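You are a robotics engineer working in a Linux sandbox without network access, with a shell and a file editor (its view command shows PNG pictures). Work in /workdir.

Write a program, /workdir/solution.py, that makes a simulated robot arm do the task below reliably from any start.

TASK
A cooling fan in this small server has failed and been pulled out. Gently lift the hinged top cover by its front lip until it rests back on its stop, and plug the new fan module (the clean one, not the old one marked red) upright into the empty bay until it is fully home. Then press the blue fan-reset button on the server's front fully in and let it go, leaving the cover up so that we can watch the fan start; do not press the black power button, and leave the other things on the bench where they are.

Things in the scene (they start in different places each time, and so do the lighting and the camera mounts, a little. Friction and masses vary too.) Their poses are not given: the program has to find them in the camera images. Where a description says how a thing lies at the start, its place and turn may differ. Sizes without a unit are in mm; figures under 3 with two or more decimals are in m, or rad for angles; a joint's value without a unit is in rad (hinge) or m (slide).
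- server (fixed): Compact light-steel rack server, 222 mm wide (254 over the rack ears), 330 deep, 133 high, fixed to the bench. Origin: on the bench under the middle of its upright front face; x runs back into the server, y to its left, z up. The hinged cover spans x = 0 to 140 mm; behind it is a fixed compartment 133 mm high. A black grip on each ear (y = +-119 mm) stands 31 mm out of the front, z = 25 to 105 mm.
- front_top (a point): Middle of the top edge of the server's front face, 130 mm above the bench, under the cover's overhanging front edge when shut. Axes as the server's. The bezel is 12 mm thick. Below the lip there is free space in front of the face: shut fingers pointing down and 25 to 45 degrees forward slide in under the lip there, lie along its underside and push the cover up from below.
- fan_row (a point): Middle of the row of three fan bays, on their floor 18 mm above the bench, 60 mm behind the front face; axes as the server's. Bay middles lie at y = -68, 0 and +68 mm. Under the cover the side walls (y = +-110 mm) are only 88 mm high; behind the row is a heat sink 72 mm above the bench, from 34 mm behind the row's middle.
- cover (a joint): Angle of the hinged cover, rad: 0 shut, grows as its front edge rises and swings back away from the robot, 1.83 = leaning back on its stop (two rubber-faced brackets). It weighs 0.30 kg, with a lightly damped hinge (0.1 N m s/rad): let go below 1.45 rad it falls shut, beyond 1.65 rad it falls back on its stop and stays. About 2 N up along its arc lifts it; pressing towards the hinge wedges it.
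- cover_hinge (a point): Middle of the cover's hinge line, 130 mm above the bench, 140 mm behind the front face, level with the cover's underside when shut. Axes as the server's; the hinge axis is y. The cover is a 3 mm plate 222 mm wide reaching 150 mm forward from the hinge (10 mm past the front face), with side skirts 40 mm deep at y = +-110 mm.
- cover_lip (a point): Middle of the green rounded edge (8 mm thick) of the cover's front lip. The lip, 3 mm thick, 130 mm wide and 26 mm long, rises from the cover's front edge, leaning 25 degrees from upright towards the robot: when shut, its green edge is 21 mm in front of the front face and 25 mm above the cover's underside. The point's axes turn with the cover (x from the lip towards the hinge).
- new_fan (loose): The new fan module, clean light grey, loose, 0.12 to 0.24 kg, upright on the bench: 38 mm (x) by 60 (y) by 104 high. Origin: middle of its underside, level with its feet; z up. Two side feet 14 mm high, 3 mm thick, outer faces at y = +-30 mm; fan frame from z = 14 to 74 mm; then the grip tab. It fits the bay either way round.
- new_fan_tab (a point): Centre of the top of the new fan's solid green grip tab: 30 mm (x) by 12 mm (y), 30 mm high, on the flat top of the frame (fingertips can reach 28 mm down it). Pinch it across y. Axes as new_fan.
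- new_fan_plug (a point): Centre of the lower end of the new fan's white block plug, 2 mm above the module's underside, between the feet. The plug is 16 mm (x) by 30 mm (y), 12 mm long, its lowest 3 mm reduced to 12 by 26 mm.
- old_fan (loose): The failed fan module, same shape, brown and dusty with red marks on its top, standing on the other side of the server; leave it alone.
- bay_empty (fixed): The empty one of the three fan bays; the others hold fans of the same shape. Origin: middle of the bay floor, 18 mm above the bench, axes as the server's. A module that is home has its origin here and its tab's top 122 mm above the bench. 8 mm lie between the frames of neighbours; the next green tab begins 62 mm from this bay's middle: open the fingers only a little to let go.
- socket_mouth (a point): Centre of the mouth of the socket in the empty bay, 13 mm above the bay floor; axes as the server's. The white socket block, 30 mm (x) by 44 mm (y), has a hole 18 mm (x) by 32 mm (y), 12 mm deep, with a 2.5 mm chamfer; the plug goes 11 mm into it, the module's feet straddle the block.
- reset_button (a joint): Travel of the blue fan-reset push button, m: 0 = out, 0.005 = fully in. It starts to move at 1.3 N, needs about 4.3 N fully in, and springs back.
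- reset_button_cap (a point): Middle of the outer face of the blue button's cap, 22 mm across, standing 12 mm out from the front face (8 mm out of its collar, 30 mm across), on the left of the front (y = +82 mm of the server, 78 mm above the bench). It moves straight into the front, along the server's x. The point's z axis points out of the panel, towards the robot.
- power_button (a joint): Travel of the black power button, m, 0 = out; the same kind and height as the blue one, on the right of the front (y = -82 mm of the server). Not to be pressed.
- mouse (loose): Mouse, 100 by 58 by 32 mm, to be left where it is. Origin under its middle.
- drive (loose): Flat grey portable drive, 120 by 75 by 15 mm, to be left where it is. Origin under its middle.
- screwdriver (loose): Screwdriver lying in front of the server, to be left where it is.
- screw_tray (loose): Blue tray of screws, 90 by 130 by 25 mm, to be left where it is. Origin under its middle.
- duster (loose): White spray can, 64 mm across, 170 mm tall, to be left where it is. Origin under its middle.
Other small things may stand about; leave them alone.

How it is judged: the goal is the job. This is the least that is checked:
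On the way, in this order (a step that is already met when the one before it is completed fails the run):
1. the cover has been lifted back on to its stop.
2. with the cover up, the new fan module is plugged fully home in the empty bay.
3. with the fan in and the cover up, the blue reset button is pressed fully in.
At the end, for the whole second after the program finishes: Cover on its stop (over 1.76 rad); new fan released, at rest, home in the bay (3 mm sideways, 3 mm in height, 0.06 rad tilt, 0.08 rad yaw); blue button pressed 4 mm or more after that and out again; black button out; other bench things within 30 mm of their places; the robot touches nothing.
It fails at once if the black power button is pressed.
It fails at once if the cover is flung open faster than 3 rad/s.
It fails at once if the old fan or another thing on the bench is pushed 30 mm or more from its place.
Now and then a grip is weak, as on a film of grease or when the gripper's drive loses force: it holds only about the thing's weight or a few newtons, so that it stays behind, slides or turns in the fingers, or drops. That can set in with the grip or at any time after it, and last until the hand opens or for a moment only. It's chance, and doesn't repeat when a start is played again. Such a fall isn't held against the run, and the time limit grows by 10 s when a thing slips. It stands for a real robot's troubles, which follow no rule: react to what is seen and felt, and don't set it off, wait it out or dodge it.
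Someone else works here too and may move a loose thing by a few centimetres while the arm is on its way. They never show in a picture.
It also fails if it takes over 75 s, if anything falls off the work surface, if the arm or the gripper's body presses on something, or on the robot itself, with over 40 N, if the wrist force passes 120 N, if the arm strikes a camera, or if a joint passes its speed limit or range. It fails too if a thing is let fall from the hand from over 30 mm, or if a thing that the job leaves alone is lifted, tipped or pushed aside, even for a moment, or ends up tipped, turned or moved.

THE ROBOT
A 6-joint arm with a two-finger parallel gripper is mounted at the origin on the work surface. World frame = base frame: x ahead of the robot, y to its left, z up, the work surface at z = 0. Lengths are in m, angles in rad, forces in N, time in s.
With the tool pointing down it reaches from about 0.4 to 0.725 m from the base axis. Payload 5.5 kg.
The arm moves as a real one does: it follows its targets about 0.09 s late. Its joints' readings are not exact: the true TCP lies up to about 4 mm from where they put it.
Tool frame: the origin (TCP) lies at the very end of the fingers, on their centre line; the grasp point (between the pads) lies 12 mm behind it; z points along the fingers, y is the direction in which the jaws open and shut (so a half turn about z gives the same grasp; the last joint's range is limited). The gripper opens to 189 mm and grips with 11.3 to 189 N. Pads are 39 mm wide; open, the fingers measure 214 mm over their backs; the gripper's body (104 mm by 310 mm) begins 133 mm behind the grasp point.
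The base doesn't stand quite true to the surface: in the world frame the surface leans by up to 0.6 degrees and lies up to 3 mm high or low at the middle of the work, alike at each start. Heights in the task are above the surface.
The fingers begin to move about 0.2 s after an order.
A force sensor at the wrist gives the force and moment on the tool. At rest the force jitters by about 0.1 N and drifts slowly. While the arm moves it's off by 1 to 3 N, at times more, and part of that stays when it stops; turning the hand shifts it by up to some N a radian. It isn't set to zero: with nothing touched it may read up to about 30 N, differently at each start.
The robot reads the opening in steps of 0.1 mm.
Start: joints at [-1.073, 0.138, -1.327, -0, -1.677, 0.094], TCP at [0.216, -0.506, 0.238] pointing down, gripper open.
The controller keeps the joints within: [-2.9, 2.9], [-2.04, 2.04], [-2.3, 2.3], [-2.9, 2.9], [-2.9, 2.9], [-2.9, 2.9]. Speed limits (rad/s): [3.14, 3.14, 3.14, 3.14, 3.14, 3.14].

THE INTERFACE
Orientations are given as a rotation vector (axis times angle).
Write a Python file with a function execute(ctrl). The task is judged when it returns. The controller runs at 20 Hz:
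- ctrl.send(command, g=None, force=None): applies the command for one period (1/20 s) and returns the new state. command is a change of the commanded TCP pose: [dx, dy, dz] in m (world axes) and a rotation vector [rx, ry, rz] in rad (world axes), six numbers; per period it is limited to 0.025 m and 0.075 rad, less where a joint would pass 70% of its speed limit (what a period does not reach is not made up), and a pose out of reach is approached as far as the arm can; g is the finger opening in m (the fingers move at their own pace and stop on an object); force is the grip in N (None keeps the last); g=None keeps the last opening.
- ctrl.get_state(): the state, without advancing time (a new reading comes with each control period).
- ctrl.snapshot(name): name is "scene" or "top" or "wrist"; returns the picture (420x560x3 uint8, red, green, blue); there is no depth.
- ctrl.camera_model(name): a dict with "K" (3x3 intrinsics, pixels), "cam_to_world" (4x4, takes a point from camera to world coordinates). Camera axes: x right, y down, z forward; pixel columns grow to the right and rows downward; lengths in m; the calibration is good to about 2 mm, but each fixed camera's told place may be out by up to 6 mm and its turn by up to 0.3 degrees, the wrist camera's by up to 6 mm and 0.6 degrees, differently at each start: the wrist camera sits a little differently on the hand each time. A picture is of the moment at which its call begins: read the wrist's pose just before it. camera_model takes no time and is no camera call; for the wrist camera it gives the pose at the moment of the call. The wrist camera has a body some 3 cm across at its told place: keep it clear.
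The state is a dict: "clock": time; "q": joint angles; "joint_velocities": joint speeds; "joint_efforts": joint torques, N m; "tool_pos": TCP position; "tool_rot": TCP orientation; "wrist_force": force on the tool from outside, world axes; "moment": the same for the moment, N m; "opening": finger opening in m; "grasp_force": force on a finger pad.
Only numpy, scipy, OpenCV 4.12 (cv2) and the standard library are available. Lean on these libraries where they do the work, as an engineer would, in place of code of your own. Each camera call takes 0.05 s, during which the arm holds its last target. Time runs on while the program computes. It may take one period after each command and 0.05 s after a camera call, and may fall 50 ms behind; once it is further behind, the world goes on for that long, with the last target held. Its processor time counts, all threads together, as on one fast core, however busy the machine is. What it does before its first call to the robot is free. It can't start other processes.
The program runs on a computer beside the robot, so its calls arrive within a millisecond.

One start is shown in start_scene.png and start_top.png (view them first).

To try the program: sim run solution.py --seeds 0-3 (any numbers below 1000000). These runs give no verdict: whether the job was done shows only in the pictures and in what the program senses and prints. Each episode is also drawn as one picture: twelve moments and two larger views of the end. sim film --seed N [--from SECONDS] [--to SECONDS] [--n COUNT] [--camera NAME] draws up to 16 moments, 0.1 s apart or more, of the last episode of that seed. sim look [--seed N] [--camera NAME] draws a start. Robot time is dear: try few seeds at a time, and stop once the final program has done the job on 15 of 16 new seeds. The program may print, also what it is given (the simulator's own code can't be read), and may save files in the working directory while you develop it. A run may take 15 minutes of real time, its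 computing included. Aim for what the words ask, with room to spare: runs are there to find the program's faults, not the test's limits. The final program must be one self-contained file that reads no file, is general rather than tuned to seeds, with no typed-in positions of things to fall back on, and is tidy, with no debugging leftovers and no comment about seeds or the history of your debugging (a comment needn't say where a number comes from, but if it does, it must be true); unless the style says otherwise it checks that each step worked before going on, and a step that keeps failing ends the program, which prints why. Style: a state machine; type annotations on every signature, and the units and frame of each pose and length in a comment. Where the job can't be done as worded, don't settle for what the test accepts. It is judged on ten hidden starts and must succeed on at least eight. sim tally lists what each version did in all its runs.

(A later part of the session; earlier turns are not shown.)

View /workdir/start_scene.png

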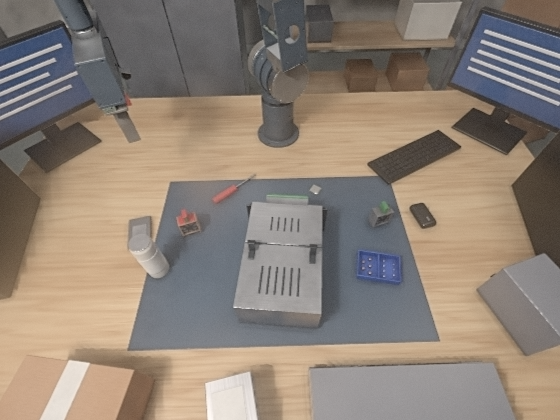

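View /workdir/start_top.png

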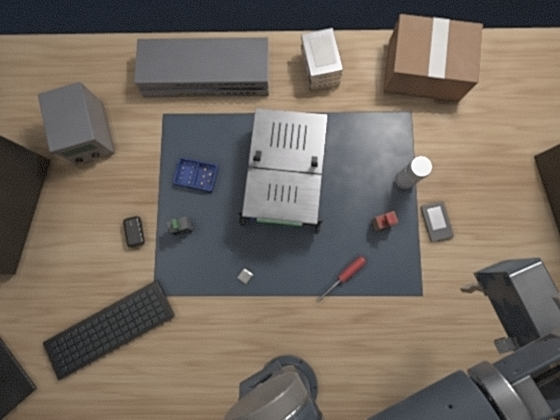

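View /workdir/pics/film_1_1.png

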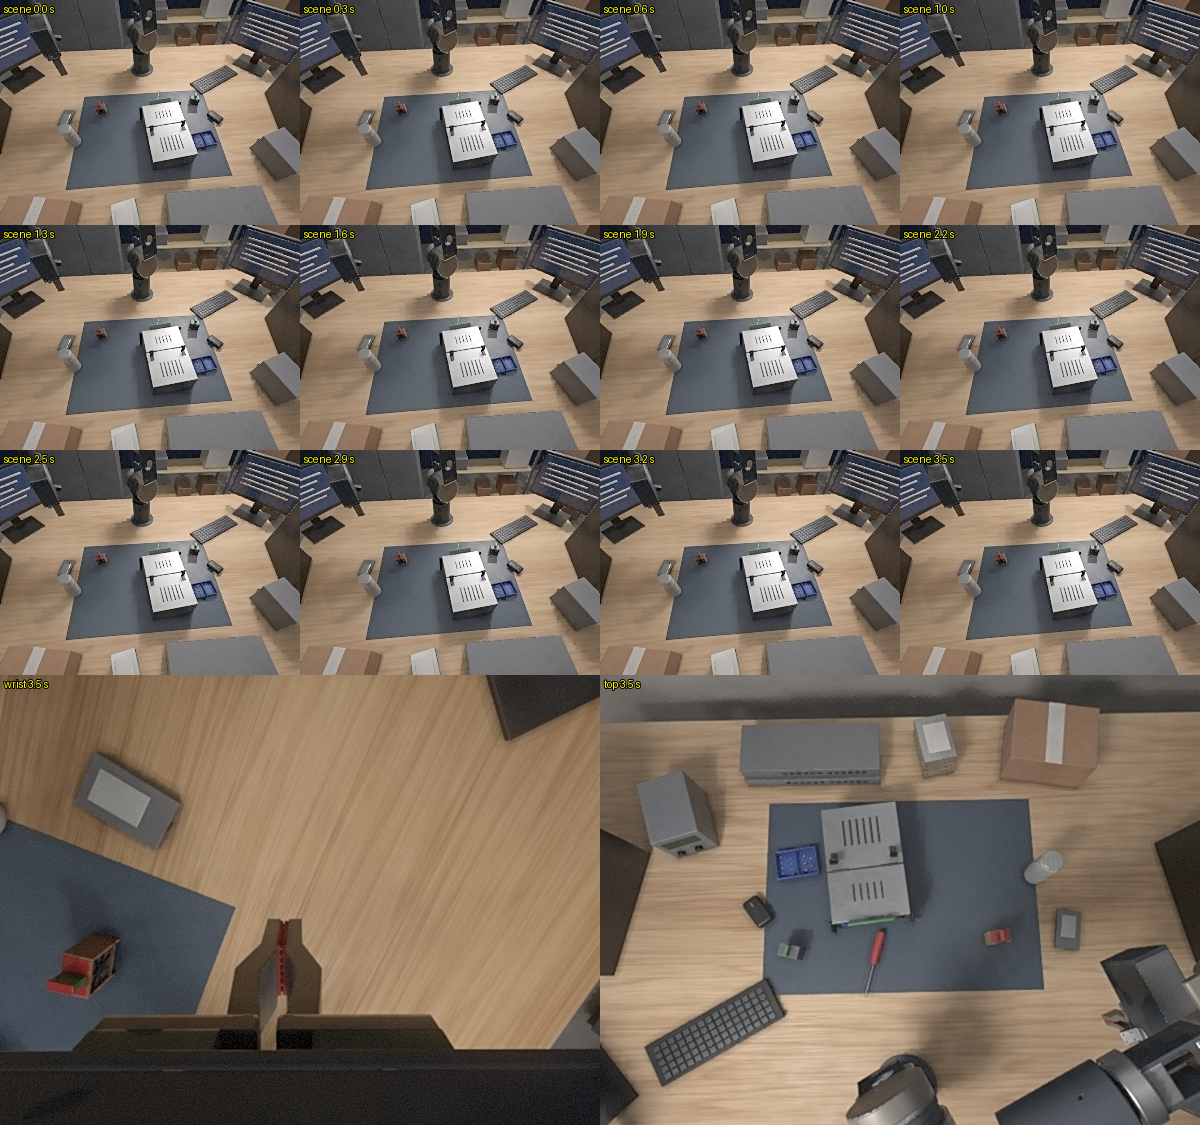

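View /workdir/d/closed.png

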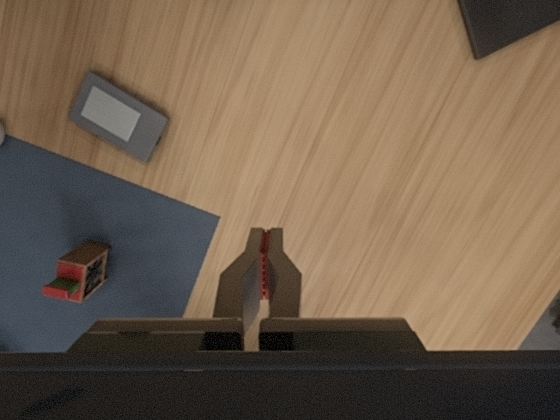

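```bash
cd /workdir; python3 -c "
import cv2,numpy as np
I=[cv2.imread(f'pics/look_{i}.png') for i in range(1,7)]
o=[]
for i in I:
    c=i[170:280,130:440]; h=cv2.cvtColor(cv2.GaussianBlur(c,(3,3),0),cv2.COLOR_BGR2HSV)
    f=cv2.GaussianBlur(c,(3,3),0).astype(float); g=(f[...,1]-np.maximum(f[...,0],f[...,2]))/(f[...,1]+10)
    o.append(cv2.resize(np.hstack([c,cv2.cvtColor(np.clip(g*700,0,255).astype('u1'),cv2.COLOR_GRAY2BGR)]),None,fx=2.6,fy=2.6,interpolation=cv2.INTER_CUBIC))
cv2.imwrite('m.png',np.vstack(o))"
```

View /workdir/m.png

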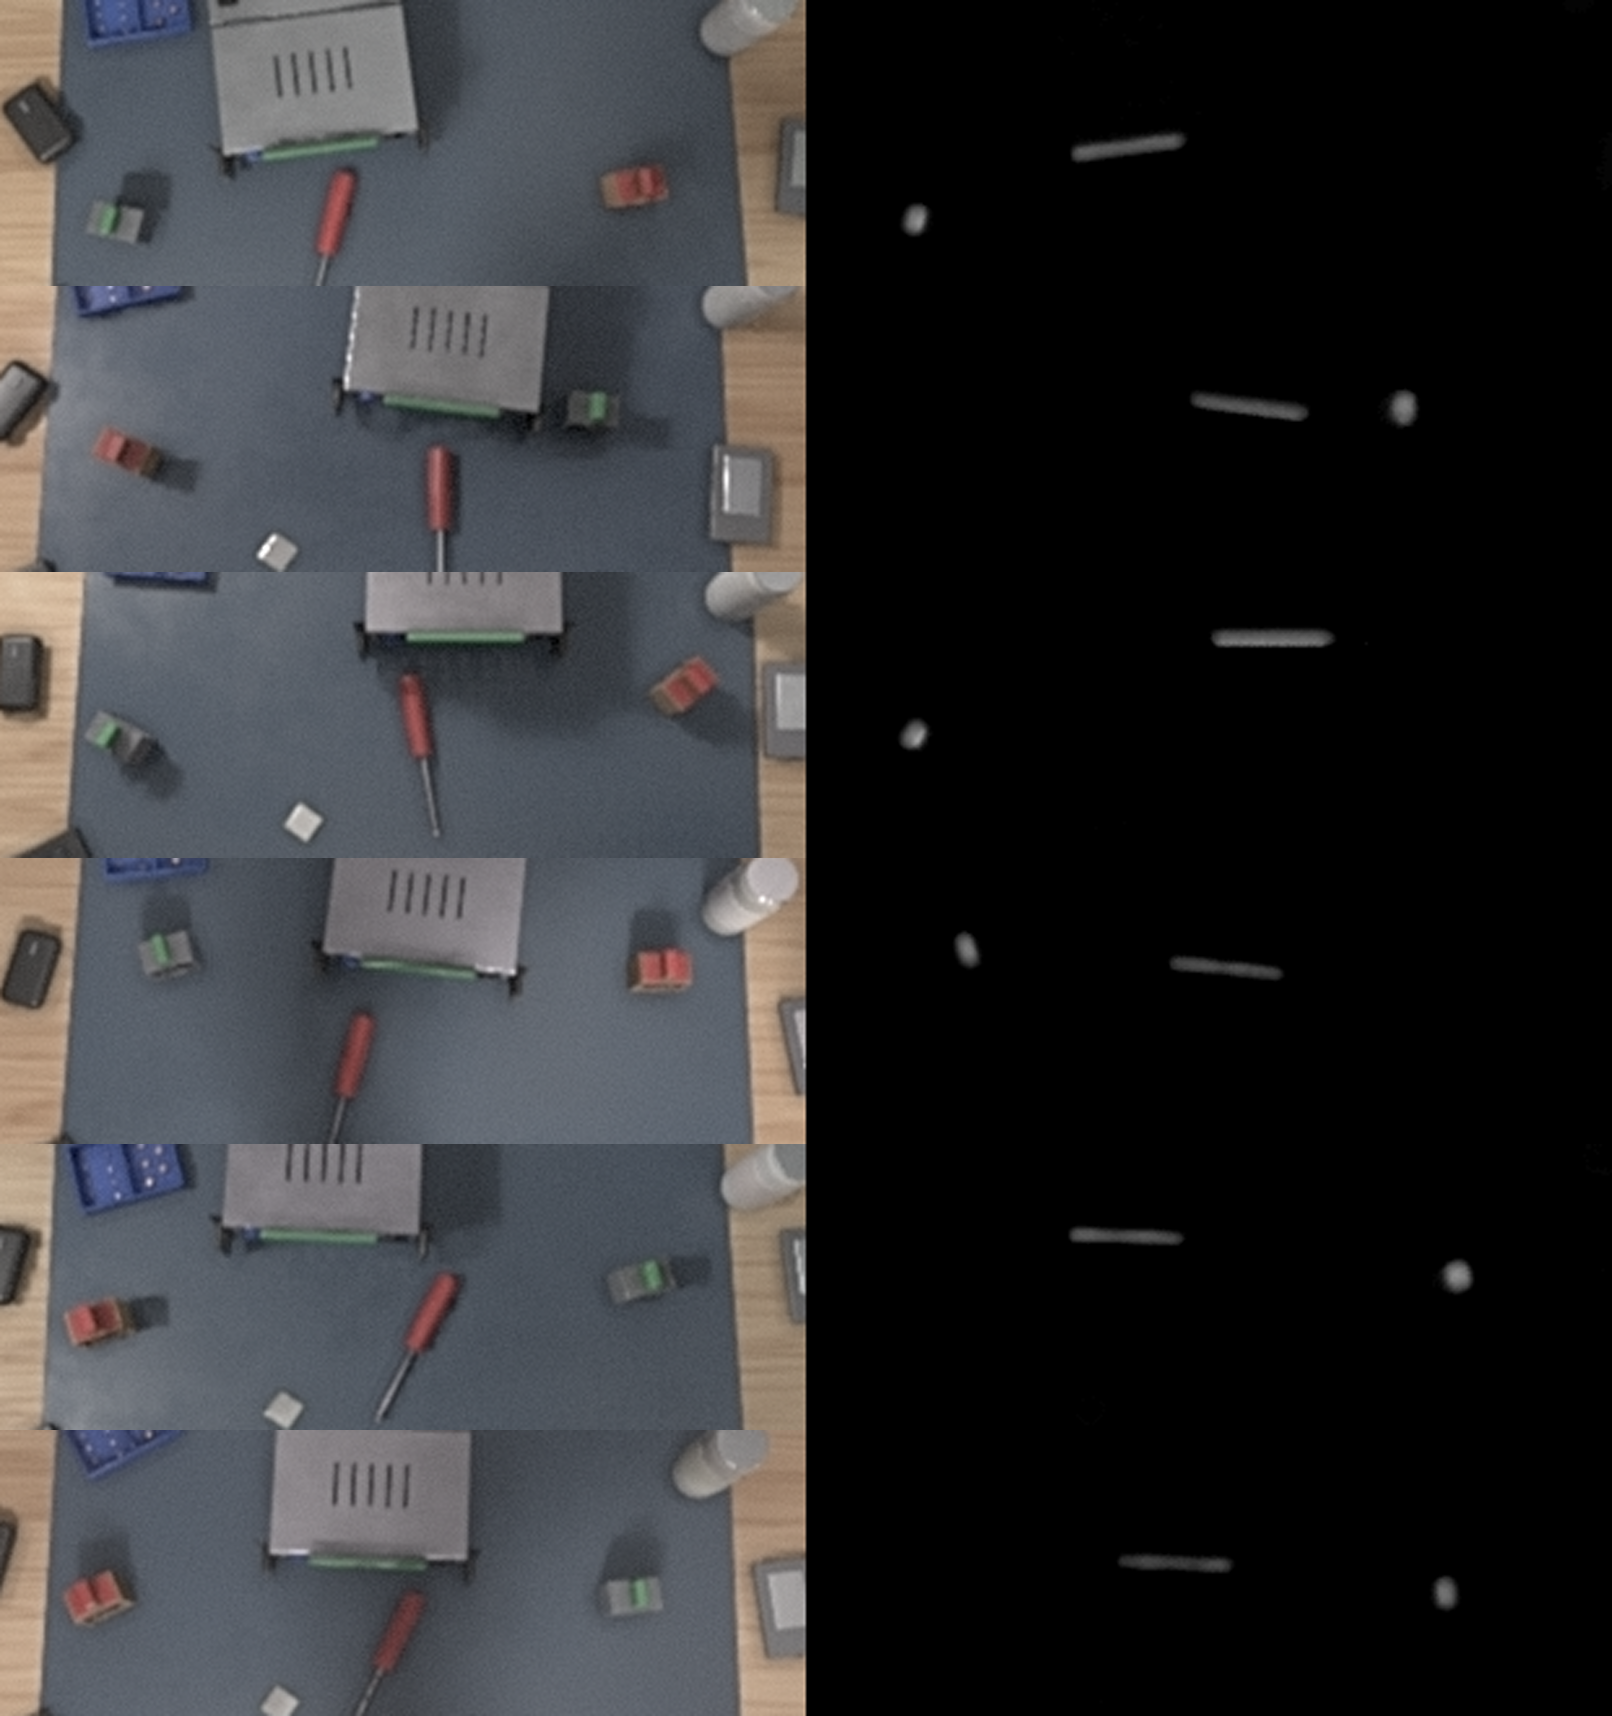

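```bash
cd /workdir; cat > lib.py <<'E'
import numpy as np, cv2, pickle
from scipy.spatial.transform import Rotation as R
np.set_printoptions(precision=4,suppress=True,linewidth=200)
class A:
    def __init__(s,c):
        s.c=c;s.s=c.get_state();s.p=np.array(s.s['tool_pos']);s.r=R.from_rotvec(s.s['tool_rot']);s.log=[];s.pics={}
    def step(s,p,r,g=None,f=None):
        s.s=s.c.send(np.r_[p-s.p,(r*s.r.inv()).as_rotvec()],g=g,force=f);s.p=np.array(p);s.r=r;s.log.append(dict(s.s,cp=s.p,cr=r.as_rotvec()))
    def wait(s,t,g=None,f=None):
        for i in range(int(round(t*20))):s.step(s.p,s.r,g,f)
    def move(s,p,r=None,v=.25,w=.8,g=None):
        r=s.r if r is None else r;p0,r0=s.p,s.r;d=(r*r0.inv()).as_rotvec()
        n=int(max(np.linalg.norm(p-p0)/v,np.linalg.norm(d)/w,.2)*1.5*20)+1
        for i in range(1,n+1):
            u=i/n;u=u*u*(3-2*u);s.step(p0+(p-p0)*u,R.from_rotvec(d*u)*r0,g)
    def pic(s,k,n='wrist'):
        st=s.c.get_state();m=s.c.camera_model(n);im=s.c.snapshot(n);s.pics[k]=(im,m,st);return im,m
def ori(yaw,tilt=0): return R.from_euler('ZYX',[yaw,-tilt,np.pi])
def bp(m,uv,z):
    T=m['cam_to_world'];d=np.c_[uv,np.ones(len(uv))]@np.linalg.inv(m['K']).T@T[:3,:3].T
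    return T[:3,3]+d*((z-T[2,3])/d[:,2])[:,None]
def green(im):
    f=cv2.GaussianBlur(im,(3,3),0).astype(float);return (f[...,1]-np.maximum(f[...,0],f[...,2]))/(f[...,1]+10)
def blobs(im,m,z,th=.08):
    n,l=cv2.connectedComponents((green(im)>th).astype('u1'));o=[]
    for i in range(1,n):
        v,u=np.nonzero(l==i)
        if len(u)<15:continue
        P=bp(m,np.c_[u,v],z)[:,:2];c=P.mean(0);w,V=np.linalg.eigh(np.cov(P.T));o.append((c,np.sqrt(12*w),V[:,1]))
    return o
E
cat > p1.py <<'E'
exec(open('/workdir/lib.py').read())
import time
def execute(ctrl):
    a=A(ctrl);im,m=a.pic('top','top');a.pic('scene','scene');a.pic('w0')
    B=blobs(im,m,.155);print(B)
    c,l,d=min(B,key=lambda b:abs(b[1][1]-.135));d=d*np.sign(d[1]);yaw=np.arctan2(-d[0],d[1])
    F=[b for b in blobs(im,m,.1) if b[1][1]<.06 and b[0][0]<.7][0][0]
    Rs=R.from_euler('z',yaw);o=np.r_[c,0]+Rs.apply([.021,0,0]);S=lambda *p:o+Rs.apply(p)
    print(o,yaw,F)
    a.move(a.p+[0.05,0,.08])
    a.move(S(-.08,0,.26),ori(yaw,0),v=.3);a.wait(.4);a.pic('s_open')
    a.wait(1.2,g=0);a.pic('s_shut')
    th=np.radians(35)
    a.move(S(-.08,0,.16),ori(yaw,th));a.wait(.4);im,m=a.pic('s_tilt');print(blobs(im,m,.155),c)
    up=np.array([np.cos(th),0,np.sin(th)])*.0195
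    a.move(S(*(np.array([-.03,0,.11])-up)));a.wait(.4);a.pic('s_pre')
    a.move(S(*(np.array([-.008,0,.11])-up)),v=.03);a.wait(.2);a.pic('s_in')
    a.move(S(*(np.array([-.006,0,.14])-up)),v=.03);a.wait(.2);a.pic('s_up')
    for k,ph in enumerate(np.linspace(.07,1.72,80)):
        r=max(.146-(ph-.07)*.06,.133)
        a.step(S(*(np.array([.14-r*np.cos(ph),0,.13+r*np.sin(ph)])-up)),a.r)
    a.wait(.6);a.pic('s_end')
    a.move(S(.05,0,.27),ori(yaw,.3),g=.1);a.wait(.4);a.pic('b0');a.pic('top2','top');a.pic('scene2','scene')
    a.move(S(.0,0,.2),ori(yaw,0));a.wait(.4);a.pic('b1')
    a.move(S(-.04,0,.15),ori(yaw,0));a.wait(.4);a.pic('b2')
    a.move(S(-.06,0.082,.1),ori(yaw,.75));a.wait(.4);a.pic('btn')
    a.move(S(-.06,0.082,.22),ori(0,0))
    a.move(np.r_[F-[.04,0],.2]);a.wait(.4);a.pic('f0')
    a.move(np.r_[F,.13]);a.wait(.4);a.pic('f1')
    pickle.dump((a.log,a.pics),open(f'/workdir/d/p1_{o[1]:.2f}.pkl','wb'))
    for s in a.log[::6]:print(round(s['clock'],2),s['q'],s['tool_pos']-s['cp'],s['wrist_force'])
E
sim run p1.py --seeds 1; ls d
```

```text
seed 1: ran (26.1 s)
  peaks (forces smoothed over 0.04 s; joint_speed as a share of its limit): {'wrist_N': 35.3, 'joint_speed': 0.41}
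  printed:
    [(array([0.4677, 0.0924]), array([0.0137, 0.1172]), array([-0.1119,  0.9937])), (array([0.3926, 0.3248]), array([0.0201, 0.0274]), array([-0.9618,  0.2738]))]
    [0.4886 0.0948 0.    ] 0.11209860390246668 [0.3958 0.3405]
    [(array([0.4692, 0.089 ]), array([0.0104, 0.1377]), array([-0.119 ,  0.9929])), (array([0.3957, 0.2979]), array([0.0239, 0.0285]), array([-0.543 ,  0.8397]))] [0.4677 0.0924]
    0.2 [-1.0734  0.138  -1.3278  0.0001 -1.6767  0.0936] [-0.001   0.     -0.0016] [ 1.0477 -6.8848 -3.188 ]
    0.5 [-1.0416  0.1744 -1.2192  0.0001 -1.7492  0.1265] [-0.0111  0.0001 -0.0163] [ 0.6406 -5.8431 -3.016 ]
    0.8 [-0.9995  0.2387 -1.0535  0.0001 -1.8493  0.1677] [-0.0022 -0.0006 -0.002 ] [ 2.3542 -7.2467 -0.634 ]
    1.1 [-0.9796  0.2157 -1.076   0.0001 -1.851   0.1611] [-0.0021 -0.0083  0.0022] [ 0.0428 -7.5535 -3.0626]
    1.4 [-0.9217  0.1259 -1.1858  0.0001 -1.8302  0.1316] [-0.0033 -0.0142  0.0027] [ 1.6446 -7.1537 -3.4139]
    1.7 [-0.8222  0.0058 -1.3239  0.0001 -1.8119  0.0994] [-0.0042 -0.0188  0.0034] [ 0.5378 -7.562  -3.4996]
    2.0 [-0.6761 -0.1204 -1.4595  0.0001 -1.8021  0.0822] [-0.0049 -0.0216  0.0039] [ 1.5664 -6.2957 -3.6526]
    2.3 [-0.4838 -0.2277 -1.5694  0.0001 -1.7993  0.0904] [-0.0052 -0.0228  0.004 ] [ 2.8718 -5.5774 -2.904 ]
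    2.6 [-0.2609 -0.2944 -1.6402  0.0001 -1.7951  0.1288] [-0.0051 -0.0222  0.0039] [ 1.4204 -4.6632 -2.528 ]
    2.9 [-0.0413 -0.311  -1.6689  0.0001 -1.7823  0.1739] [-0.0047 -0.02    0.0039] [ 1.8195 -4.4527 -3.6018]
    3.2 [ 0.1393 -0.2903 -1.6702  0.0001 -1.7627  0.2042] [-0.0062 -0.0163  0.0018] [ 3.1462 -4.245  -3.9168]
    3.5 [ 0.2623 -0.2497 -1.652   0.0001 -1.7442  0.215 ] [-0.0064 -0.0113 -0.0006] [ 1.6031 -3.751  -3.4154]
    3.8 [ 0.3231 -0.2178 -1.6283  0.0001 -1.7319  0.2173] [-0.0019 -0.0032  0.0001] [ 2.5398 -3.4999 -3.1196]
    4.1 [ 0.3299 -0.2128 -1.6237  0.0001 -1.7303  0.2176] [-0.0003 -0.0001  0.0003] [ 1.6817 -4.4392 -3.1662]
    4.45 [ 0.3299 -0.2125 -1.6234  0.0001 -1.7301  0.2178] [-0.0001 -0.      0.0004] [ 1.6649 -4.4705 -3.0997]
    4.75 [ 0.3299 -0.2125 -1.6233  0.0001 -1.73    0.2178] [-0.     -0.      0.0004] [ 1.7324 -4.2376 -3.1481]
    5.05 [ 0.3299 -0.2125 -1.6233  0.0001 -1.73    0.2178] [-0.     -0.      0.0004] [ 1.6551 -4.2534 -3.1034]
    5.35 [ 0.3299 -0.2125 -1.6233  0.0001 -1.73    0.2178] [-0.     -0.      0.0004] [ 1.6915 -4.4465 -3.1924]
    5.7 [ 0.332  -0.2213 -1.63   -0.0013 -1.719   0.2201] [0.0027 0.0011 0.0055] [ 4.0261 -3.9469 -0.9179]
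    6.0 [ 0.3749 -0.4145 -1.8375 -0.0388 -1.5668  0.2609] [0.0032 0.0014 0.0135] [ 1.4527 -5.1757 -1.4735]
    6.3 [ 0.4878 -0.7578 -2.1837 -0.14   -1.3552  0.3823] [0.0023 0.0014 0.0155] [ 1.1702 -4.6    -2.8088]
    6.6 [ 0.5334 -0.8765 -2.2893 -0.2071 -1.253   0.4354] [0.0267 0.0053 0.047 ] [ 1.2361 -4.4156 -2.123 ]
    6.9 [ 0.5301 -0.8799 -2.2944 -0.2143 -1.2337  0.4354] [0.0339 0.0051 0.0523] [ 0.663  -4.5104 -2.524 ]
    7.25 [ 0.5257 -0.8793 -2.2955 -0.2145 -1.2294  0.4334] [0.0313 0.0034 0.0599] [ 0.5003 -4.1368  4.0392]
    7.55 [ 0.4574 -0.7477 -2.2956 -0.1878 -1.1008  0.3853] [0.0381 0.0022 0.0765] [ 2.1711 -4.9228 -3.7828]
    7.85 [ 0.4419 -0.7108 -2.2954 -0.181  -1.0628  0.3747] [0.0469 0.0035 0.0686] [-3.6994 -8.9645 23.2898]
    8.2 [ 0.4415 -0.7098 -2.2954 -0.181  -1.0619  0.3743] [0.0461 0.0033 0.0683] [-4.1666 -7.9006 26.2981]
    8.5 [ 0.4352 -0.6902 -2.2911 -0.1788 -1.0499  0.3686] [0.0431 0.0025 0.0643] [ 4.5652 -3.8325 14.0345]
    8.8 [ 0.4252 -0.6576 -2.2758 -0.171  -1.0395  0.3598] [0.0398 0.0025 0.0606] [ 0.715  -4.6732 -2.7426]
    9.1 [ 0.4182 -0.6335 -2.2565 -0.1655 -1.0285  0.3533] [0.0432 0.0047 0.0642] [ 0.9499 -4.6582 -2.3608]
    9.45 [ 0.4173 -0.6301 -2.2533 -0.1644 -1.0272  0.3524] [0.0443 0.0053 0.0649] [ 0.6291 -4.5597 -2.3664]
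    9.75 [ 0.4173 -0.6299 -2.2479 -0.1637 -1.0278  0.3512] [0.0458 0.0063 0.0647] [ 1.2879 -4.1842 -1.7476]
    10.05 [ 0.4166 -0.6286 -2.2335 -0.1622 -1.044   0.3482] [0.0446 0.0055 0.0632] [ 1.2037 -4.3906 -2.1358]
    10.35 [ 0.4161 -0.6269 -2.2152 -0.1604 -1.061   0.3446] [0.0443 0.0054 0.063 ] [ 0.9216 -4.7112 -2.2062]
    10.65 [ 0.4156 -0.625  -2.1985 -0.1588 -1.0757  0.3413] [0.0443 0.0054 0.0636] [ 0.9077 -4.563  -2.4562]
    10.95 [ 0.4154 -0.6238 -2.1892 -0.158  -1.0836  0.3396] [0.0443 0.0054 0.0649] [ 0.9786 -4.3485 -2.0789]
    11.3 [ 0.4151 -0.6226 -2.1876 -0.1579 -1.0845  0.3391] [0.0427 0.0051 0.0621] [-0.0984 -4.2336 -4.3923]
    11.6 [ 0.4061 -0.5923 -2.1388 -0.1516 -1.1008  0.326 ] [0.0417 0.0051 0.0612] [ 0.146  -4.4265 -2.402 ]
    11.9 [ 0.3966 -0.5585 -2.0879 -0.1453 -1.1166  0.3127] [0.0429 0.0052 0.061 ] [ 0.8369 -4.2257 -1.8853]
    12.2 [ 0.3912 -0.5367 -2.0428 -0.1409 -1.1387  0.303 ] [0.0425 0.0052 0.0613] [ 0.6377 -4.1991 -2.0617]
    12.5 [ 0.3844 -0.5092 -1.9956 -0.1361 -1.1573  0.2927] [0.042  0.0051 0.0615] [ 0.3255 -4.4294 -1.7608]
    12.8 [ 0.3764 -0.4768 -1.9468 -0.1311 -1.1725  0.2818] [0.0416 0.0051 0.0618] [ 0.7211 -4.6685 -2.2583]
    13.1 [ 0.3678 -0.4403 -1.8972 -0.126  -1.1845  0.2707] [0.0412 0.005  0.0622] [ 0.4435 -4.1067 -2.2328]
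    13.4 [ 0.3586 -0.4007 -1.8475 -0.1208 -1.1934  0.2597] [0.0409 0.005  0.0626] [ 0.6655 -4.7322 -2.4183]
    13.7 [ 0.3493 -0.3587 -1.7983 -0.1156 -1.1994  0.2489] [0.0406 0.005  0.0631] [ 0.5695 -4.6919 -2.8366]
    14.0 [ 0.3401 -0.315  -1.7503 -0.1107 -1.2026  0.2386] [0.0404 0.0049 0.0636] [ 0.6761 -4.772  -2.2532]
    14.3 [ 0.3311 -0.2703 -1.7041 -0.106  -1.2033  0.229 ] [0.0402 0.0049 0.064 ] [ 0.6486 -4.5526 -2.1815]
    14.6 [ 0.3225 -0.2253 -1.6602 -0.1016 -1.2033  0.2201] [0.0393 0.0046 0.0641] [ 0.9597 -4.2151 -2.4541]
    14.9 [ 0.3145 -0.1804 -1.6193 -0.0976 -1.1979  0.2119] [0.0395 0.0047 0.0648] [ 0.7962 -4.8251 -2.1408]
    15.2 [ 0.307  -0.1364 -1.5819 -0.094  -1.1895  0.2047] [0.04   0.0048 0.0656] [ 0.5811 -4.8608 -2.817 ]
    15.5 [ 0.3051 -0.1251 -1.5727 -0.0931 -1.187   0.2029] [0.0443 0.0053 0.065 ] [ 0.7266 -4.5817 -2.3303]
    15.8 [ 0.3051 -0.1251 -1.5727 -0.0931 -1.187   0.2029] [0.0443 0.0053 0.065 ] [ 0.7511 -4.5421 -2.3705]
    16.15 [ 0.3006 -0.0819 -1.4757 -0.0698 -1.3306  0.1884] [0.0638 0.0081 0.0622] [ 1.1117 -4.3586 -2.5892]
    16.45 [ 0.2896  0.0214 -1.2841 -0.0309 -1.6096  0.1714] [0.0521 0.0066 0.0644] [ 0.1287 -4.3198 -1.6384]
    16.75 [ 0.2885  0.0325 -1.2655 -0.0273 -1.6387  0.1704] [0.0451 0.0057 0.0654] [ 1.3541 -4.3599 -2.5123]
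    17.2 [ 0.2849  0.0576 -1.2481 -0.0206 -1.6665  0.1678] [0.0516 0.0063 0.0757] [ 1.2565 -4.0486 -1.2799]
    17.5 [ 0.2661  0.2034 -1.1677  0.0133 -1.7989  0.1566] [0.0516 0.0062 0.0748] [ 2.3777 -4.1005 -4.6931]
    17.8 [ 0.2606  0.2529 -1.1428  0.0234 -1.8389  0.1538] [0.0445 0.0053 0.0651] [ 1.9883 -4.2461 -3.0421]
    18.15 [ 0.2606  0.2507 -1.1459  0.0233 -1.8382  0.1538] [0.05   0.0058 0.0727] [ 5.1206 -3.4167  0.8989]
    18.45 [ 0.266   0.1442 -1.3499  0.0234 -1.7399  0.1576] [0.0515 0.0041 0.0743] [-0.8607 -4.3466 -6.2544]
    18.75 [ 0.2697  0.1267 -1.3858  0.0243 -1.7219  0.1609] [0.0452 0.0048 0.066 ] [ 2.0542 -4.4393 -3.2113]
    19.1 [ 0.2773  0.1025 -1.4154  0.0243 -1.7002  0.1673] [0.0449 0.0042 0.0663] [ 3.2515 -5.0901 -3.2888]
    19.4 [ 0.3334 -0.0806 -1.6188  0.0024 -1.5441  0.2208] [0.0456 0.0032 0.0687] [ 2.9144 -5.5722 -2.6824]
    19.7 [ 0.461  -0.3681 -1.9321 -0.0816 -1.3146  0.3591] [0.0455 0.002  0.0696] [ 0.6585 -5.3644 -1.7499]
    20.0 [ 0.6606 -0.6529 -2.2432 -0.2618 -1.1301  0.61  ] [0.0445 0.0026 0.0684] [-2.585  -5.5855 -4.7347]
    20.3 [ 0.7786 -0.6912 -2.2957 -0.3922 -1.0795  0.7732] [0.0631 0.0161 0.092 ] [ 0.4078 -3.4511 -1.7897]
    20.6 [ 0.7924 -0.6842 -2.2957 -0.4152 -1.0755  0.7949] [0.0671 0.0178 0.0948] [ 0.4569 -4.674  -2.3036]
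    20.95 [ 0.7894 -0.6735 -2.2913 -0.4141 -1.0771  0.7885] [0.0674 0.0165 0.0887] [ 0.4207 -5.2562 -5.278 ]
    21.25 [ 0.7071 -0.5307 -2.1016 -0.2906 -1.1841  0.6666] [0.0669 0.0159 0.0824] [-0.2006 -4.967  -3.7201]
    21.55 [ 0.5809 -0.2693 -1.7552 -0.1311 -1.4203  0.5218] [0.067  0.0156 0.0805] [ 0.4057 -4.1336 -2.2549]
    21.85 [ 0.4797  0.0193 -1.3728 -0.0189 -1.7094  0.4481] [0.0671 0.0158 0.082 ] [ 2.4901 -5.152  -1.5518]
    22.15 [ 0.4242  0.2369 -1.0792  0.045  -1.9327  0.4335] [0.0673 0.0161 0.0867] [ 3.2392 -4.3677 -3.112 ]
    22.45 [ 0.4203  0.2841 -1.0108  0.0625 -1.9828  0.4426] [0.0709 0.0074 0.0933] [ 3.1093 -7.3955 -3.3034]
    22.75 [ 0.5042  0.2841 -1.0108  0.0762 -1.9718  0.53  ] [0.0755 0.0003 0.0986] [ 3.2014 -5.7656 -3.5356]
    23.05 [ 0.6197  0.2992 -1.01    0.0912 -1.9529  0.6482] [ 0.0726 -0.0002  0.097 ] [ 1.7649 -4.3289 -5.2135]
    23.35 [ 0.7005  0.3291 -0.9847  0.1014 -1.9407  0.7309] [0.0689 0.0108 0.0951] [ 0.6989 -3.0673 -3.231 ]
    23.65 [ 0.7113  0.3349 -0.9783  0.1026 -1.9386  0.7425] [0.0675 0.017  0.0946] [ 1.9935 -4.6529 -3.1911]
    24.0 [ 0.7106  0.3384 -0.9783  0.1026 -1.929   0.741 ] [0.0624 0.0197 0.1073] [ 0.8886 -2.8908  1.4618]
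    24.3 [ 0.6803  0.385  -1.0277  0.1025 -1.8358  0.6986] [0.0609 0.023  0.1073] [ 3.5233 -3.7126 -5.1733]
    24.6 [ 0.6714  0.3976 -1.0409  0.096  -1.816   0.6881] [0.0673 0.0188 0.0951] [ 2.0392 -4.5726 -3.3851]
seed 1 drawn, picture: /workdir/pics/film_2_1.png
1 run
closed.png
p0.pkl
p1_0.09.pkl
```

View /workdir/pics/film_2_1.png

```bash
cd /workdir; cat > fk.py <<'E'
import numpy as np,pickle,cv2
from scipy.spatial.transform import Rotation as R
from scipy.optimize import least_squares
np.set_printoptions(precision=4,suppress=True,linewidth=200)
log,pics=pickle.load(open('d/p1_0.09.pkl','rb'))
Q=np.array([s['q'] for s in log]);P=np.array([s['tool_pos'] for s in log]);RR=R.from_rotvec([s['tool_rot'] for s in log])
import itertools
best=[]
for sg in itertools.product([1,-1],repeat=5):
  for ax4 in 'zx':
    for ax6 in 'zx':
      r=R.from_euler('z',Q[:,0])*R.from_euler('y',sg[0]*Q[:,1])*R.from_euler('y',sg[1]*Q[:,2])*R.from_euler(ax4,sg[2]*Q[:,3])*R.from_euler('y',sg[3]*Q[:,4])*R.from_euler(ax6,sg[4]*Q[:,5])
      d=r.inv()*RR;best.append(((d*d[0].inv()).magnitude().max(),sg,ax4,ax6,d[0].as_matrix()))
best.sort(key=lambda b:b[0]);print(best[:2])
_,sg,a4,a6,M=best[0]
rs=[R.from_euler('z',Q[:,0])]
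for a,s,j in zip(['y','y',a4,'y',a6],sg,range(1,6)):rs.append(rs[-1]*R.from_euler(a,s*Q[:,j]))
A=np.concatenate([r.as_matrix() for r in rs],axis=2).reshape(-1,18)
x=np.linalg.lstsq(A,P.ravel(),rcond=1e-6)[0];print(x.reshape(6,3),np.abs(A@x-P.ravel()).max())
ks=list(pics);print(ks)
I=[pics[k][0][...,::-1].copy() for k in ks]
for i,k in zip(I,ks):cv2.putText(i,k,(5,20),0,.7,(0,255,255),2)
I=I[3:];I+=[I[0]*0]*(-len(I)%3)
cv2.imwrite('m.png',np.vstack([np.hstack(I[i:i+3]) for i in range(0,len(I),3)]))
E
python3 fk.py
```

View /workdir/m.png

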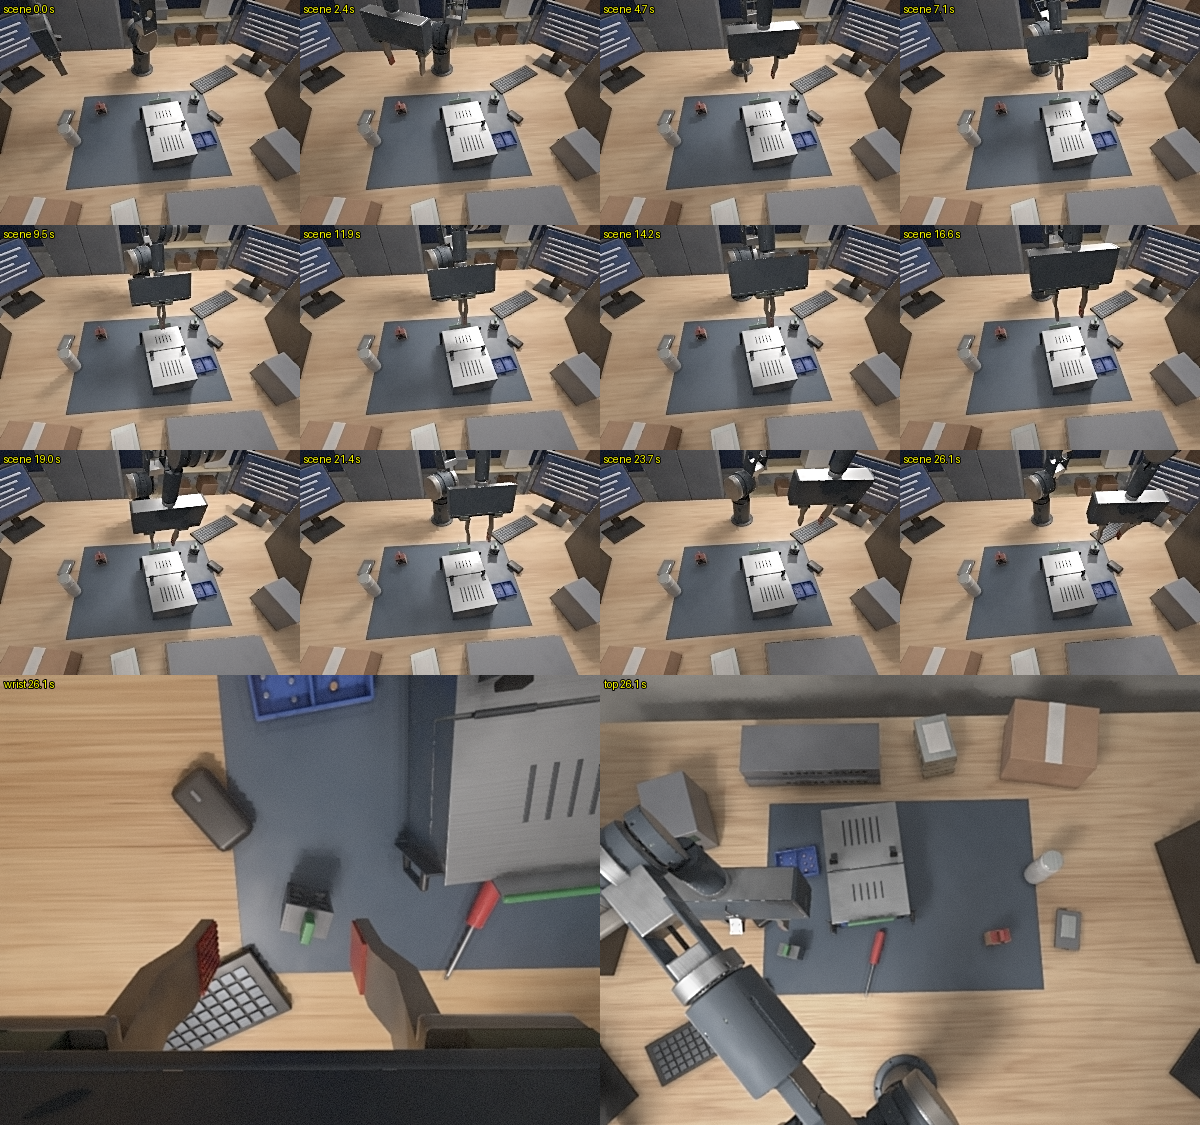

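```text
[(np.float64(1.2041080309279642e-15), (1, -1, 1, -1, 1), 'z', 'z', array([[-1., -0., -0.],
       [ 0., -1., -0.],
       [-0., -0.,  1.]])), (np.float64(0.3724708904230754), (-1, 1, -1, -1, -1), 'z', 'z', array([[ 0.9782,  0.0021,  0.2076],
       [-0.002 , -0.9998,  0.0195],
       [ 0.2076, -0.0195, -0.978 ]]))]
[[-0.      0.0041  0.2933]
 [-0.      0.0041  0.3725]
 [-0.      0.0041  0.2497]
 [ 0.     -0.0319  0.2497]
 [-0.     -0.0319  0.2383]
 [-0.     -0.      0.2383]] 1.1102230246251565e-15
['top', 'scene', 'w0', 's_open', 's_shut', 's_tilt', 's_pre', 's_in', 's_up', 's_end', 'b0', 'top2', 'scene2', 'b1', 'b2', 'btn', 'f0', 'f1']
```

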